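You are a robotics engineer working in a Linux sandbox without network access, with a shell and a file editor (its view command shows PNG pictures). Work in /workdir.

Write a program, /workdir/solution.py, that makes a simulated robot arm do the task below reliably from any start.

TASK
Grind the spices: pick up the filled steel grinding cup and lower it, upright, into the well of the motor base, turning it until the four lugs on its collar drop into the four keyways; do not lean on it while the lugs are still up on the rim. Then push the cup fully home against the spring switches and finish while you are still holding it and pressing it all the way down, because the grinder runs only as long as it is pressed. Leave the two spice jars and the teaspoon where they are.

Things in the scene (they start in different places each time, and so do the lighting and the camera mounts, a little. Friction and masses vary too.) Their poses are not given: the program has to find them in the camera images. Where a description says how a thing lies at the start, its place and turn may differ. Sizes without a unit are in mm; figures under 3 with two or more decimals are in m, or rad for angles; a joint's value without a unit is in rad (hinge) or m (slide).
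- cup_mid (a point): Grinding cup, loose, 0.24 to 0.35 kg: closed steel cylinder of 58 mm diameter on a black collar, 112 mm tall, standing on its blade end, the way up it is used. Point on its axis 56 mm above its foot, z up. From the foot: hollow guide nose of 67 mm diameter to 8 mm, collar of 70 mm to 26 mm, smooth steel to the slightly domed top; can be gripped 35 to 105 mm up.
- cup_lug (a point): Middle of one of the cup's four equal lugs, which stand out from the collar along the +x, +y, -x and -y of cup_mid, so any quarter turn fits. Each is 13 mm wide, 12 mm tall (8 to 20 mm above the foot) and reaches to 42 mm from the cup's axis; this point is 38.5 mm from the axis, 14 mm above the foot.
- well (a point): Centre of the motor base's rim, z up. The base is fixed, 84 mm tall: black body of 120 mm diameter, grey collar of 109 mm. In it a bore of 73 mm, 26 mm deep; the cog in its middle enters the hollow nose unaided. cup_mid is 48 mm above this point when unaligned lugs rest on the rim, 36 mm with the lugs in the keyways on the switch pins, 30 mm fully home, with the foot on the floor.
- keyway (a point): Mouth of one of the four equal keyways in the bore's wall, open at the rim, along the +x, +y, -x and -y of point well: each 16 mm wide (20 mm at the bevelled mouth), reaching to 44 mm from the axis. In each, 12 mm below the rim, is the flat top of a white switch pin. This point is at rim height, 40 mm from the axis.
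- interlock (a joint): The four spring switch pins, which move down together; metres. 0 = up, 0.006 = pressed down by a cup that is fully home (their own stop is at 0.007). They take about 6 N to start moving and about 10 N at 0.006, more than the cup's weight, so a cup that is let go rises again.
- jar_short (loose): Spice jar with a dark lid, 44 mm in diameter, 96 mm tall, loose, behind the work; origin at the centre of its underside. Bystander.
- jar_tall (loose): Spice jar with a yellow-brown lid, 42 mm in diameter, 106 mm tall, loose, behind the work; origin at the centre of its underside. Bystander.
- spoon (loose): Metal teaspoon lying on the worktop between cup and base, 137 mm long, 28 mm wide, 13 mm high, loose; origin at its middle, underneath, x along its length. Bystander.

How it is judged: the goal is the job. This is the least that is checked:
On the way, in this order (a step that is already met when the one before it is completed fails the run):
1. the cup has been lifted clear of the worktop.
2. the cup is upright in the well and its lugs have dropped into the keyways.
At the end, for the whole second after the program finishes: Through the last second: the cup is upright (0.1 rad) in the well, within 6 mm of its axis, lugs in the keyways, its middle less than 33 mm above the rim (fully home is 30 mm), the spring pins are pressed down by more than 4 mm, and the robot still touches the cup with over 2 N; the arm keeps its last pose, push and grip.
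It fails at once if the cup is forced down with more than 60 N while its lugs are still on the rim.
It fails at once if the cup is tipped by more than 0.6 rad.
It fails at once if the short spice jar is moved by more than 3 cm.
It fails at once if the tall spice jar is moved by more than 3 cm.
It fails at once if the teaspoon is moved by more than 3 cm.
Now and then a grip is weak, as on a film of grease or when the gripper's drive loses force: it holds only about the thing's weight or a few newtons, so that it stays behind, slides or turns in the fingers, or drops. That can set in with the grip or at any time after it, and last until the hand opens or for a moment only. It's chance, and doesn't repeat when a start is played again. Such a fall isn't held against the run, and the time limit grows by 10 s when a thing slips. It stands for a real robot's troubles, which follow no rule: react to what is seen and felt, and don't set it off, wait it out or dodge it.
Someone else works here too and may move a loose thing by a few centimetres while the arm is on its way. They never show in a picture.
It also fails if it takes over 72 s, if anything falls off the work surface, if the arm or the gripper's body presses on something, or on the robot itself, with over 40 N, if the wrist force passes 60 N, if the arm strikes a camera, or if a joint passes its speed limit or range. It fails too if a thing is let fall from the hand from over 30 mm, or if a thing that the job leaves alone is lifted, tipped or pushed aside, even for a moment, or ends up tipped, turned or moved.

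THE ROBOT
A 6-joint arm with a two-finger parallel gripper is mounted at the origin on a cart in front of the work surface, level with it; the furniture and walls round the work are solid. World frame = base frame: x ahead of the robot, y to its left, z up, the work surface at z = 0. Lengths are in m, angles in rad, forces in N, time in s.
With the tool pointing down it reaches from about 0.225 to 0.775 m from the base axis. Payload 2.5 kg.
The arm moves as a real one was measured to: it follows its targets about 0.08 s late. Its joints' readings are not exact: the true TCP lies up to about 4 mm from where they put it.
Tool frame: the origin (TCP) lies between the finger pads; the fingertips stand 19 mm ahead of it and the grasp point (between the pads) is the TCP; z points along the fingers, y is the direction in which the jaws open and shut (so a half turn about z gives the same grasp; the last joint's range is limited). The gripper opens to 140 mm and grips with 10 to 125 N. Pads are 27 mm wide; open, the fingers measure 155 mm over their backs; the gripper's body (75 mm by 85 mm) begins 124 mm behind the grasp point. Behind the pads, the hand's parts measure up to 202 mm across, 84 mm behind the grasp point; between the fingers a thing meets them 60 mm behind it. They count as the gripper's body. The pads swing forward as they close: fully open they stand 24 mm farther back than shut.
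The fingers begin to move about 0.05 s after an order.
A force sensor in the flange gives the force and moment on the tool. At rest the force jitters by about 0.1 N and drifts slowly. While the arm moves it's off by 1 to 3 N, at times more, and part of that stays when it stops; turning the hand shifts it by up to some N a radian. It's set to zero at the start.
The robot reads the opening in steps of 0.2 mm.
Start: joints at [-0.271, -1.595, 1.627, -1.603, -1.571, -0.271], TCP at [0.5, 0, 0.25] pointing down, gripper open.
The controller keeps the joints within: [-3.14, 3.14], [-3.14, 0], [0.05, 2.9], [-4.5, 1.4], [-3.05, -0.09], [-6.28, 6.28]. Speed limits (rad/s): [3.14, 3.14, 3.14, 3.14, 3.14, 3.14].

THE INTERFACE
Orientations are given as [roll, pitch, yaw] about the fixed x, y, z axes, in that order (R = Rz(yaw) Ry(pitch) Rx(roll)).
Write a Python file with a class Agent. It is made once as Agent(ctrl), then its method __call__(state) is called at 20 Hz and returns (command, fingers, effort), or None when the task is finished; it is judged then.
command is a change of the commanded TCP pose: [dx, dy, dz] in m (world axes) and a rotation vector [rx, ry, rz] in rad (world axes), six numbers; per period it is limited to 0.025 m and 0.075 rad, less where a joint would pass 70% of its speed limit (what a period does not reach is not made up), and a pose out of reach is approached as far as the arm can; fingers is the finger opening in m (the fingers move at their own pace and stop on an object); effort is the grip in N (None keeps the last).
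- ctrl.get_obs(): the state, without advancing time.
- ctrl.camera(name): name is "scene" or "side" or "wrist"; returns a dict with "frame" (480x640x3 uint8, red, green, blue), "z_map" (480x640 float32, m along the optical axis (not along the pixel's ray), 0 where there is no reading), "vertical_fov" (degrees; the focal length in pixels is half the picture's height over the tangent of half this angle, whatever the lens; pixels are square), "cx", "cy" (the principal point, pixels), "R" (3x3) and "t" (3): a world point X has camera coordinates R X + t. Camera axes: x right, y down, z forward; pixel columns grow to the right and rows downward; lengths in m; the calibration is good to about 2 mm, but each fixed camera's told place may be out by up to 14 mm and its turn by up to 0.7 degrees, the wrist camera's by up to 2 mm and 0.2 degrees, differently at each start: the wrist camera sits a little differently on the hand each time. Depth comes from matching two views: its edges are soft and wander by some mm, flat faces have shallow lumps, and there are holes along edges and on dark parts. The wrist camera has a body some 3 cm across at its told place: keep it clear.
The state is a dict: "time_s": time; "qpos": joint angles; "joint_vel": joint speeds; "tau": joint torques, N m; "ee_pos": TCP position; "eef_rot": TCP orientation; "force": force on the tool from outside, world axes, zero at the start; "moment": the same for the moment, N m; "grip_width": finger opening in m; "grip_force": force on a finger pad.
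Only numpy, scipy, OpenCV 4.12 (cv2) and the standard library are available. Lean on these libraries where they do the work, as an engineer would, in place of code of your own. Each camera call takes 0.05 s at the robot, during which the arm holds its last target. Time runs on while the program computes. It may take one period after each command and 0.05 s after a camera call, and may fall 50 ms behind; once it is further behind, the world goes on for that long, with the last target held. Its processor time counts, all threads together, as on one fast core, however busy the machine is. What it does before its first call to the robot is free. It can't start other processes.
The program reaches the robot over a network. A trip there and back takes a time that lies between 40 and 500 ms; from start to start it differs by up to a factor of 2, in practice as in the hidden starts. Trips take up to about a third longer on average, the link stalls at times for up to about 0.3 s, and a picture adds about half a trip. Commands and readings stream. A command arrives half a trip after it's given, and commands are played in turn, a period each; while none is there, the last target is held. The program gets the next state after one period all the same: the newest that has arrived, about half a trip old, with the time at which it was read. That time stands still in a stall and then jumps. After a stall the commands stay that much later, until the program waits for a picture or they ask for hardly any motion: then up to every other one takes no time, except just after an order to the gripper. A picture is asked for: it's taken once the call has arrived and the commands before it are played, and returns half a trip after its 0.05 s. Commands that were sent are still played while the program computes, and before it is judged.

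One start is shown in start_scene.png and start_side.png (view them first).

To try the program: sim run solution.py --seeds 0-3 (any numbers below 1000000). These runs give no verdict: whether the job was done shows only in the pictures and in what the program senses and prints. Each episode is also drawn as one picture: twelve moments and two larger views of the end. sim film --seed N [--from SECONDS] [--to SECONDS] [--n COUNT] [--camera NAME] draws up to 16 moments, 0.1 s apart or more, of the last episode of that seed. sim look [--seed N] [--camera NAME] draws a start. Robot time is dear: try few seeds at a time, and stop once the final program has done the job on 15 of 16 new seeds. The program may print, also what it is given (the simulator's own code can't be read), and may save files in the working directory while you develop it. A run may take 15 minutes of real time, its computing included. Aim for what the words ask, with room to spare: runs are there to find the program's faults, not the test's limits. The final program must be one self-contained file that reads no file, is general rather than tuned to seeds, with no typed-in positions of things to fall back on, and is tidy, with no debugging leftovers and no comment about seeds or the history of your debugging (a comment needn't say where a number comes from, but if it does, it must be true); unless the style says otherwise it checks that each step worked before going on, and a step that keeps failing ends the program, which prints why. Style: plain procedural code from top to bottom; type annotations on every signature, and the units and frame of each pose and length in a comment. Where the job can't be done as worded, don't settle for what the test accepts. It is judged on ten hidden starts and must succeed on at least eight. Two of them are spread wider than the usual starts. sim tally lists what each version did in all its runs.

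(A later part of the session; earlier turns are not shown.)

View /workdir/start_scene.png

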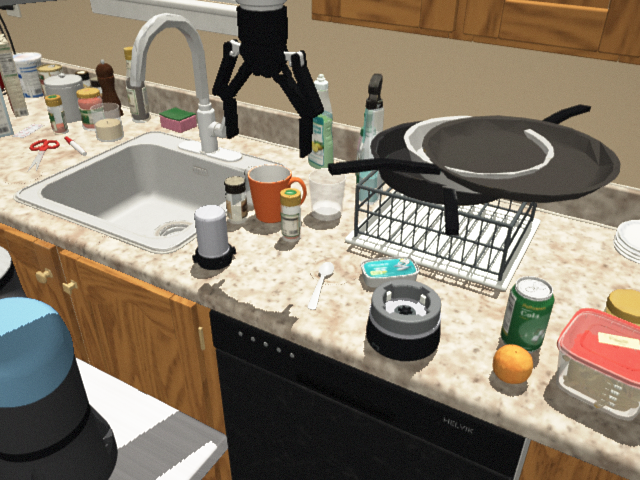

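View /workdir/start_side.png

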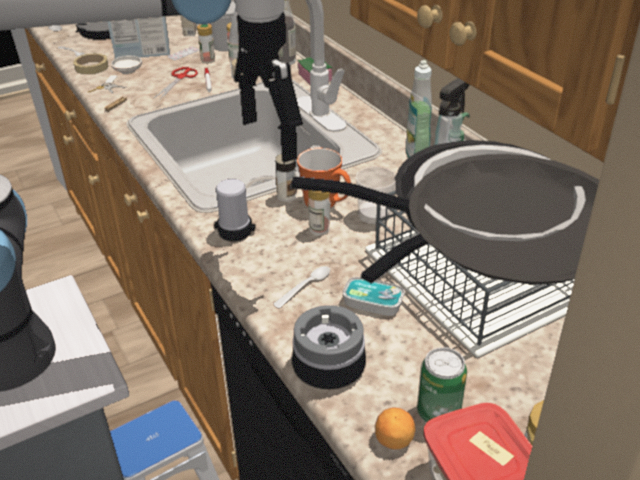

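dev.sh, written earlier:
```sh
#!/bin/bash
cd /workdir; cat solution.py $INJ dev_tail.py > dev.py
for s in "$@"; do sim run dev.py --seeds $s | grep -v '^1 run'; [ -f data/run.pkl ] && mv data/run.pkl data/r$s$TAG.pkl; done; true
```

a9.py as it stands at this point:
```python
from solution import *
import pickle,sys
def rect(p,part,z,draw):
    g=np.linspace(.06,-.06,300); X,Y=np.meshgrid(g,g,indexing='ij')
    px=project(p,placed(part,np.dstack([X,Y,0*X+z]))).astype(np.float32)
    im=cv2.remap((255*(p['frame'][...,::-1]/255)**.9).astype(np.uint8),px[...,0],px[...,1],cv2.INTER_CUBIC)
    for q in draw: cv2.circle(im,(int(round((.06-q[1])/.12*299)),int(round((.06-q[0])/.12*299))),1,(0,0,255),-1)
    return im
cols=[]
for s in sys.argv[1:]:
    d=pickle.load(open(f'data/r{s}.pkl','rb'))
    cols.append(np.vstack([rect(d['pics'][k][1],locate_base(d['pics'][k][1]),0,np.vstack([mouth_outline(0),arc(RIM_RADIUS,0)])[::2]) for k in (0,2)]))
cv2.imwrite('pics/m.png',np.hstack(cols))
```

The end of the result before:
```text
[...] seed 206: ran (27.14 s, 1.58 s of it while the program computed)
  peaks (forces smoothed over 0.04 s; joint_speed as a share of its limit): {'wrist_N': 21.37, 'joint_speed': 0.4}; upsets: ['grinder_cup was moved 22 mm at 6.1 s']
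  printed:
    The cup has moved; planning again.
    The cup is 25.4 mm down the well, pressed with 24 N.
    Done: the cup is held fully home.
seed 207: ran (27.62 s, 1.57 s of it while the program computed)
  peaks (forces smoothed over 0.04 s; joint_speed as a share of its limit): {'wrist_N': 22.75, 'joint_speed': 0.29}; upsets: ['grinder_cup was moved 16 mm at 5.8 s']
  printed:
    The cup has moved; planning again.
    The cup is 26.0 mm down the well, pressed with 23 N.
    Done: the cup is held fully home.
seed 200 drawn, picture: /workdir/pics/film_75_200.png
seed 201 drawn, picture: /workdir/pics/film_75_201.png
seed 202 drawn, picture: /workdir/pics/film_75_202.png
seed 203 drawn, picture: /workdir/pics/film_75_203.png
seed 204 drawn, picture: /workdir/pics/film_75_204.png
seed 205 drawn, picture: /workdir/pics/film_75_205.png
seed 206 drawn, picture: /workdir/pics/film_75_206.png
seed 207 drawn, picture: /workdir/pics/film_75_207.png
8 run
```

```bash
cd /workdir; sim run solution.py --seeds 208-215; python3 - <<'E'
import cv2,glob,numpy as np
T=[]
for s in range(200,216):
    im=cv2.imread(glob.glob(f'pics/film_*_{s}.png')[0])[675:,600:]; im=im[40:430,60:540].copy(); cv2.putText(im,str(s),(5,380),0,.8,(255,255,255),2); T.append(im)
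cv2.imwrite('pics/m.png',np.vstack([np.hstack(T[i:i+4]) for i in range(0,16,4)]))
E
```

View /workdir/pics/m.png

```text
seed 208: ran (28.2 s, 1.27 s of it while the program computed)
  peaks (forces smoothed over 0.04 s; joint_speed as a share of its limit): {'wrist_N': 22.63, 'joint_speed': 0.36}
  printed:
    The cup is 25.7 mm down the well, pressed with 22 N.
    Done: the cup is held fully home.
seed 209: ran (27.42 s, 1.3 s of it while the program computed)
  peaks (forces smoothed over 0.04 s; joint_speed as a share of its limit): {'wrist_N': 26.69, 'joint_speed': 0.28}
  printed:
    The cup is 26.2 mm down the well, pressed with 16 N.
    Done: the cup is held fully home.
seed 210: ran (36.31 s, 1.53 s of it while the program computed)
  peaks (forces smoothed over 0.04 s; joint_speed as a share of its limit): {'wrist_N': 20.26, 'joint_speed': 0.4}; upsets: ['grinder_cup was moved 23 mm at 6.9 s']
  printed:
    The cup has moved; planning again.
    The collar or a lug is on the rim; centring the cup.
    The cup has slipped; gripping it again in the well.
    The cup is 26.4 mm down the well, pressed with 23 N.
    Done: the cup is held fully home.
seed 211: ran (29.67 s, 1.57 s of it while the program computed)
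  peaks (forces smoothed over 0.04 s; joint_speed as a share of its limit): {'wrist_N': 22.66, 'joint_speed': 0.26}; upsets: ['grinder_cup was moved 22 mm at 6.3 s']
  printed:
    The cup has moved; planning again.
    The cup has slipped; gripping it again in the well.
    The cup is 25.6 mm down the well, pressed with 22 N.
    Done: the cup is held fully home.
seed 212: ran (27.18 s, 1.19 s of it while the program computed)
  peaks (forces smoothed over 0.04 s; joint_speed as a share of its limit): {'wrist_N': 25.21, 'joint_speed': 0.32}
  printed:
    The cup is 26.1 mm down the well, pressed with 22 N.
    Done: the cup is held fully home.
seed 213: ran (26.48 s, 1.27 s of it while the program computed)
  peaks (forces smoothed over 0.04 s; joint_speed as a share of its limit): {'wrist_N': 21.51, 'joint_speed': 0.41}
  printed:
    The cup is 26.3 mm down the well, pressed with 23 N.
    Done: the cup is held fully home.
seed 214: ran (27.66 s, 1.57 s of it while the program computed)
  peaks (forces smoothed over 0.04 s; joint_speed as a share of its limit): {'wrist_N': 22.55, 'joint_speed': 0.35}; upsets: ['grinder_cup was moved 24 mm at 6.0 s']
  printed:
    The cup has moved; planning again.
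    The cup is 25.9 mm down the well, pressed with 23 N.
    Done: the cup is held fully home.
seed 215: ran (28.1 s, 1.58 s of it while the program computed)
  peaks (forces smoothed over 0.04 s; joint_speed as a share of its limit): {'wrist_N': 21.72, 'joint_speed': 0.29}; upsets: ['grinder_cup was moved 25 mm at 5.6 s']
  printed:
    The cup has moved; planning again.
    The cup is 26.5 mm down the well, pressed with 22 N.
    Done: the cup is held fully home.
seed 208 drawn, picture: /workdir/pics/film_83_208.png
seed 209 drawn, picture: /workdir/pics/film_83_209.png
seed 210 drawn, picture: /workdir/pics/film_83_210.png
seed 211 drawn, picture: /workdir/pics/film_83_211.png
seed 212 drawn, picture: /workdir/pics/film_83_212.png
seed 213 drawn, picture: /workdir/pics/film_83_213.png
seed 214 drawn, picture: /workdir/pics/film_83_214.png
seed 215 drawn, picture: /workdir/pics/film_83_215.png
8 run
```

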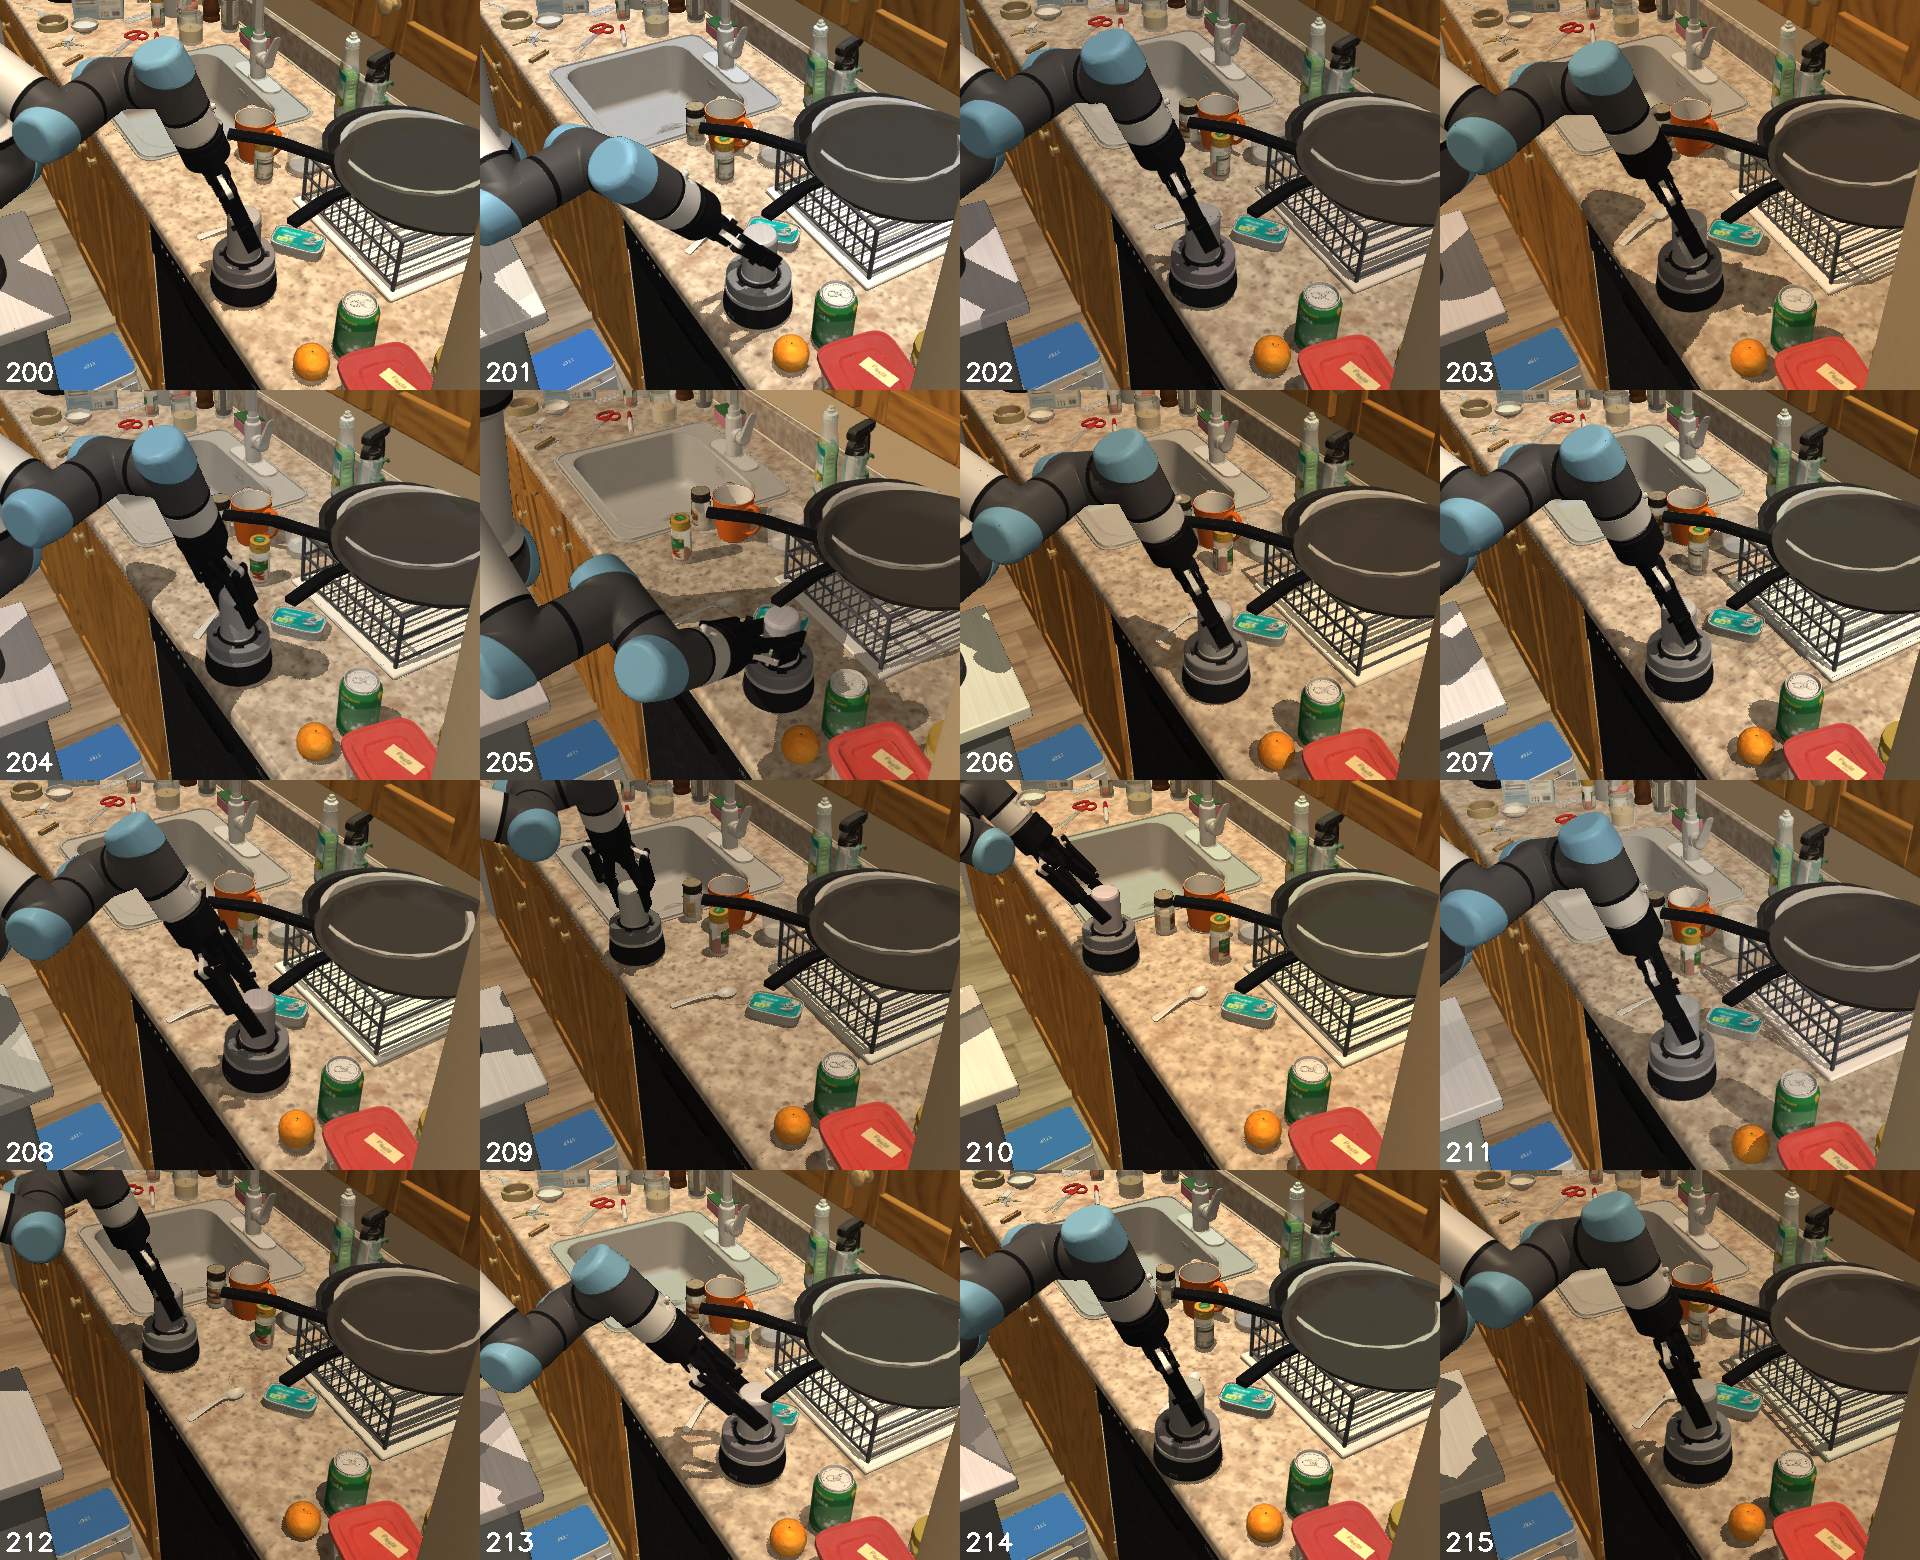

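```bash
cd /workdir; sim tally | tail -25; sed -n '/^def locate_cup(/,/^def follow/p' solution.py; grep -n -i -E 'seed|open\(|pickle|debug' solution.py; python3 - <<'E'
import ast
for n in ast.walk(ast.parse(open('solution.py').read())):
    if isinstance(n,ast.FunctionDef) and (n.returns is None or any(a.annotation is None and a.arg!='self' for a in n.args.args)): print('unannotated',n.name)
E
rm -rf a[0-9]*.py inj[0-9].py probe*.py part_[abc].py build.py dev.py dev_tail.py dev.sh ed.py lint.py tr.py u.py data __pycache__; ls
```

```text
versions 1-6: 40 runs
version 7, dev.py: 5 runs, on seeds 1,6-7,10,13; peak wrist force 39 N, highest fall 0 mm, largest shift of a thing to be left alone 0 mm
version 8, dev.py: 8 runs, on seeds 2,5,10,13,20-23; peak wrist force 31 N, highest fall 0 mm, largest shift of a thing to be left alone 0 mm
version 9, dev.py: 1 runs, on seeds 4; peak wrist force 30 N, highest fall 0 mm, largest shift of a thing to be left alone 0 mm
version 10, dev.py: 1 runs, on seeds 8; peak wrist force 24 N, highest fall 0 mm, largest shift of a thing to be left alone 0 mm
version 11, dev.py: 1 runs, on seeds 9; peak wrist force 24 N, highest fall 7 mm, largest shift of a thing to be left alone 0 mm
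version 12, dev.py: 1 runs, on seeds 11; peak wrist force 22 N, highest fall 1 mm, largest shift of a thing to be left alone 0 mm
version 13, dev.py: 1 runs, on seeds 12; peak wrist force 23 N, highest fall 0 mm, largest shift of a thing to be left alone 0 mm
version 14, dev.py: 1 runs, on seeds 15; peak wrist force 23 N, highest fall 0 mm, largest shift of a thing to be left alone 0 mm
version 15, solution.py: 6 runs, on seeds 100-105; peak wrist force 24 N, highest fall 0 mm, largest shift of a thing to be left alone 0 mm
version 16, dev.py: 1 runs, on seeds 105; peak wrist force 22 N, highest fall 0 mm, largest shift of a thing to be left alone 0 mm
version 17, dev.py: 1 runs, on seeds 105; peak wrist force 22 N, highest fall 0 mm, largest shift of a thing to be left alone 0 mm
version 18, solution.py as it stands: 16 runs, on seeds 200-215; peak wrist force 27 N, highest fall 0 mm, largest shift of a thing to be left alone 0 mm
def locate_cup(picture: Picture, last_seen: Array | None = None) -> Array | None:
    """The cup standing on the worktop, as a part; last_seen is the part found before, if any."""
    middle = find_face(picture, CUP_HEIGHT, 0.0, CUP_RADIUS, last_seen)
    face = None if middle is None else locate_cup_top(picture, middle)
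    return None if face is None else np.append(face[0], lug_turn(picture, face[0]))


def map_scene(wrist: Picture, fixed: Picture, pose: Array, base: Array, cup: Array) -> Scene:
    """Map the obstacles seen with the hand at pose. The less exact fixed camera only fills in."""
    far = point_cloud(fixed)[0]
    pixels = project(wrist, far)
    missed = np.any((pixels < 0) | (pixels > wrist["z_map"].shape[::-1]), axis=1)
    points = np.vstack([point_cloud(wrist)[0], far[missed]])
    shape = ((GRID_HIGH - GRID_LOW) / VOXEL).astype(int) + 2

    worktop = np.zeros(shape[:2], bool)
    worktop[voxel_index(points[np.abs(points[:, 2] - 0.05) < 0.065])[:2]] = True
    worktop = ndimage.binary_fill_holes(ndimage.binary_closing(worktop, iterations=5))

    parts = (((radial(points, base) < BASE_RADIUS + 0.012) & (points[:, 2] < base[2] + 0.02))
             | ((radial(points, cup) < LUG_REACH + 0.008) & (points[:, 2] < cup[2] + 0.02)))
    hits = np.zeros(shape, int)
    np.add.at(hits, voxel_index(points[~parts & (points[:, 2] > 0.025)]), 1)
    solid = np.argwhere(hits >= 4)
    centres, radii = robot_spheres(pose[None], OPEN)
    gaps = np.linalg.norm((GRID_LOW + solid * VOXEL)[:, None] - centres, axis=2) - radii
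    free = np.ones(shape, bool)
    free[tuple(solid[gaps.min(axis=1) > 0.06].T)] = False
    free[..., :-1] &= free[..., 1:]  # a face seen from above has some thickness below it
    return Scene(ndimage.distance_transform_edt(free, sampling=VOXEL),
                 ndimage.distance_transform_edt(worktop, sampling=VOXEL), base, cup)


# ---------------------------------------------------------------- planning

def voxel_index(points: Array) -> tuple[Array, ...]:
    """Index of the voxel nearest to each world point (m)."""
    index = np.rint((np.clip(points, GRID_LOW, GRID_HIGH) - GRID_LOW) / VOXEL).astype(int)
    return tuple(np.moveaxis(index, -1, 0))


def orientation(poses: Array) -> Rotation:
    """Rotation from the tool frame to the world, for one pose or many."""
    return Rotation.from_euler("xyz", np.stack(
        [np.full_like(poses[..., 4], np.pi), -poses[..., 4], poses[..., 3]], axis=-1))


def arm_shape(poses: Array) -> Arm:
    """How the arm stands at each pose, from the link lengths of a UR5e."""
    fingers = orientation(poses).apply([0.0, 0.0, 1.0])
    wrist = poses[:, :3] - WRIST_TO_TCP * fingers  # m
    outward = np.hypot(wrist[:, 0], wrist[:, 1])  # m from the first joint's axis
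    pan = np.arctan2(wrist[:, 1], wrist[:, 0]) - np.arcsin(np.minimum(WRIST_OFFSET / outward, 1))
    hinge = np.column_stack([-np.sin(pan), np.cos(pan), np.zeros_like(pan)])
    link = np.cross(fingers, hinge)
    link /= np.linalg.norm(link, axis=1, keepdims=True)
    bend = wrist - WRIST_LINK * link  # m
    forearm_end = bend - WRIST_OFFSET * hinge  # m
    out, up = np.cross(forearm_end, hinge)[:, 2], forearm_end[:, 2] - SHOULDER_HEIGHT  # m
    span = np.hypot(out, up)  # m from the shoulder
    elbow = np.arccos(np.clip(
        (span ** 2 - UPPER_ARM ** 2 - FOREARM ** 2) / (2 * UPPER_ARM * FOREARM), -1, 1))
    raised = np.arctan2(up, out) + np.arctan2(np.sin(elbow), UPPER_ARM / FOREARM + np.cos(elbow))
    elbow_x = UPPER_ARM * np.cos(raised) * np.cos(pan) + np.minimum(ELBOW_WIDTH * hinge[:, 0], 0)  # m
    return Arm(
        np.stack([bend, forearm_end], axis=1),
        np.column_stack([pan, raised, elbow, raised - elbow - np.arcsin(link[:, 2]), pan - poses[:, 3]]),
        np.minimum.reduce([span - 0.19, 0.80 - span, outward - 0.19, elbow_x - ELBOW_LIMIT]))


def robot_spheres(poses: Array, opening: float) -> tuple[Array, Array]:
    """Centres and radii (m) of spheres round hand and wrist at each pose, pads `opening` m apart."""
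    pad, knuckle = opening / 2 + 0.002, 0.036 + opening / 3  # m, tool y
    finger = [(pad, 0.007, 0.014), (pad, -0.015, 0.014), (pad + 0.004, -0.04, 0.017),
              (knuckle - 0.004, -0.06, 0.02), (knuckle, -0.08, 0.021), (0.02, -0.085, 0.023),
              (knuckle - 0.014, -0.105, 0.023), (0.045, -0.135, 0.025)]
    hand = np.array(  # x, y, z, radius; m, tool frame
        [(0.0, side * y, z, radius) for side in (-1, 1) for y, z, radius in finger]
        + [(0.0, 0.0, z, 0.048) for z in (-0.15, -0.185, -0.22, -0.27, -WRIST_TO_TCP)]
        + [(0.078, 0.024, -0.204, 0.024)])  # the camera
    centres = poses[:, None, :3] + hand[:, :3] @ orientation(poses).as_matrix().transpose(0, 2, 1)
    return np.hstack([centres, arm_shape(poses).wrist]), np.append(hand[:, 3], [0.065, 0.065])


def cylinder_distance(points: Array, part: Array, radius: float) -> Array:
    """Signed distance (m) from points to the upright cylinder under a part's top face."""
    side, top = radial(points, part) - radius, points[..., 2] - part[2]
    return np.where((side > 0) & (top > 0), np.hypot(side, top), np.maximum(side, top))


def clearance(scene: Scene, poses: Array, task: str) -> Array:
    """Gaps (m) of the robot's pieces, one row for each pose.

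    The task is "travel" (hand empty), "grasp" (fingers round the cup) or "carry".
    """
    centres, radii = robot_spheres(poses, 2 * CUP_RADIUS if task == "carry" else OPEN)
    gaps = np.minimum.reduce([scene.distance[voxel_index(centres)], centres[..., 2],
                              cylinder_distance(centres, scene.base, BASE_RADIUS)])
    if task == "travel":
        gaps = np.minimum(gaps, cylinder_distance(centres, scene.cup, CUP_RADIUS))
    gaps = np.column_stack([gaps - radii, 2 * arm_shape(poses).slack - ROOM])  # slack counts double
    if task == "carry":
        heights = np.array([0.015, 0.045, 0.07, 0.09])  # m above the cup's foot
        axis = poses[:, None, :3] + np.outer(heights - GRIP_HEIGHT, UP[:3])
        gaps = np.hstack([gaps, scene.distance[voxel_index(axis)] - [LUG_REACH, 0.032, 0.032, 0.032]])
    return gaps


def crowding(gaps: Array) -> Array:
    """Cost of gaps (m): none with room to spare, 1 at a touch."""
    return np.maximum(1 - gaps / ROOM, 0) ** 2


def backed_off(poses: Array, distance: float) -> Array:
    """The poses moved `distance` m back along the fingers."""
    moved = poses.copy()
    moved[..., :3] -= orientation(poses).apply([0.0, 0.0, distance])
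    return moved


def pick_pose(cup: Array, heading: Array | float, lean: Array | float) -> Array:
    """Pose(s) that grasp the cup (a part) with the given heading and lean (rad)."""
    return np.stack(np.broadcast_arrays(
        cup[0], cup[1], cup[2] - CUP_HEIGHT + GRIP_HEIGHT, heading, lean), axis=-1)


def hover_pose(base: Array, heading: Array | float, lean: Array | float) -> Array:
    """Pose(s) that hold the cup just over the well of the base (a part)."""
    return pick_pose(base, heading, lean) + (CUP_HEIGHT + HOVER) * UP


def well_view_pose(base: Array, heading: Array | float, lean: Array | float) -> Array:
    """Pose(s) near the hover pose from which the well shows between the open fingers."""
    return backed_off(hover_pose(base, heading, lean) - 0.06 * UP, STANDOFF)


def quarter_wrap(angle: Array | float) -> Array | float:
    """The angle (rad) brought within an eighth of a turn of zero by quarter turns."""
    return (angle + QUARTER / 2) % QUARTER - QUARTER / 2


def choose_grasp(scene: Scene) -> tuple[float, float, float]:
    """Lean, heading at the cup and heading at the base (rad) that match the lugs with most room."""
    twists = quarter_wrap(scene.base[3] - scene.cup[3]) + QUARTER * np.arange(-1, 2)
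    lean, heading, twist = (grid.ravel() for grid in np.meshgrid(
        np.radians([20, 30, 40, 50, 60]), np.radians(np.arange(-100, 101, 5)), twists))
    pick = pick_pose(scene.cup, heading, lean)
    hover = hover_pose(scene.base, heading + twist, lean)
    view = well_view_pose(scene.base, heading + twist, lean)
    checks = [(pick, "grasp"), (backed_off(pick, STANDOFF / 2), "grasp"),
              (backed_off(pick, STANDOFF), "grasp"), (pick + 0.03 * UP, "carry"),
              (hover + 0.1 * TURN, "carry"), (hover - 0.1 * TURN, "carry"),
              (hover - (HOVER + BORE_DEPTH) * UP, "carry"), (view, "travel")]
    cost = 5 * sum(crowding(clearance(scene, poses, task)).sum(axis=1) for poses, task in checks)
    cost += lean ** 2 + 0.1 * (heading ** 2 + (heading + twist) ** 2 + twist ** 2)
    if scene.base_view is not None:
        cost += 0.3 * (path_length(view - scene.base_view) > SAME_VIEW)
    best = cost.argmin()
    return lean[best], heading[best], heading[best] + twist[best]


def path_length(steps: Array) -> Array:
    """Length (m) of changes of pose, a turn counting as the way that the wrist swings."""
    return np.linalg.norm(steps * [1.0, 1.0, 1.0, 0.25, 0.3], axis=-1)


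def plan_route(scene: Scene, start: Array, goal: Array, task: str) -> Array:
    """Poses along a short, clear Bezier curve from start to goal, by cross-entropy search."""
    share = np.linspace(0, 1, 32)[:, None]
    powers = np.arange(5)
    weights = np.array([1, 4, 6, 4, 1]) * share ** powers * (1 - share) ** powers[::-1]
    straight = start + share * (goal - start)
    random = np.random.default_rng(0)
    best = mean = np.zeros((3, 5))  # offsets of the inner control poses from the straight way
    spread = np.array([0.08, 0.08, 0.06, 0.4, 0.0 if task == "carry" else 0.2])
    for _ in range(8):
        offsets = mean + spread * random.standard_normal((100, 3, 5))
        offsets[:2] = best, mean
        routes = straight + weights[:, 1:-1] @ offsets
        poses = routes.reshape(-1, 5)
        trouble = crowding(clearance(scene, poses, task)).sum(axis=1)
        if task == "carry":  # pass above the base, rise first and stay over the worktop
            foot = poses[:, :3] - GRIP_HEIGHT * UP[:3]
            arrival = goal[2] - GRIP_HEIGHT - scene.base[2]  # m over the rim
            over_base = cylinder_distance(foot, scene.base, BASE_RADIUS + LUG_REACH + 0.015)
            trouble += 4 * crowding(over_base * ROOM / arrival)
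            trouble += crowding(foot[:, 2] - 0.04) * np.minimum(radial(foot, start) / 0.03, 1)
            trouble += 0.1 * crowding(scene.inland[voxel_index(foot)[:2]] - 0.01)
        cost = (path_length(np.diff(routes, axis=1)).sum(axis=1)
                + trouble.reshape(len(routes), -1).sum(axis=1))
        elite = offsets[np.argsort(cost)[:12]]
        best, mean, spread = elite[0], elite.mean(axis=0), 0.7 * elite.std(axis=0) + 0.3 * spread
    return straight + weights[:, 1:-1] @ best


# ---------------------------------------------------------------- moving

def measured_pose(state: State) -> Array:
    """The pose that the joints' readings give."""
    _, pitch, yaw = state["eef_rot"]
    return np.append(state["ee_pos"], [yaw, -pitch])


def step(robot: Robot, pose: Array) -> Command:
    """The command that takes the hand from its commanded pose to this one."""
    turn = (orientation(pose) * orientation(robot.pose).inv()).as_rotvec()
    change = np.append(pose[:3] - robot.pose[:3], turn)
    robot.pose = pose
    return change, robot.opening, GRIP_FORCE


def wait(robot: Robot, seconds: float) -> Steps[None]:
    """Hold still."""
    for _ in range(round(seconds / PERIOD)):
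        yield step(robot, robot.pose)


def look(robot: Robot) -> Steps[Picture]:
    """Let the arm settle and take a picture with the wrist camera."""
    yield from wait(robot, 0.2)
    picture = robot.ctrl.camera("wrist")
    robot.state = robot.ctrl.get_obs()
    if path_length(measured_pose(robot.state) - robot.pose) > 0.006:
        robot.pose = measured_pose(robot.state)  # the controller cut a command short
    return picture


def follow(robot: Robot, route: Array, speed: Array | float) -> Steps[None]:
pics
solution.py
start_scene.png
start_side.png
```

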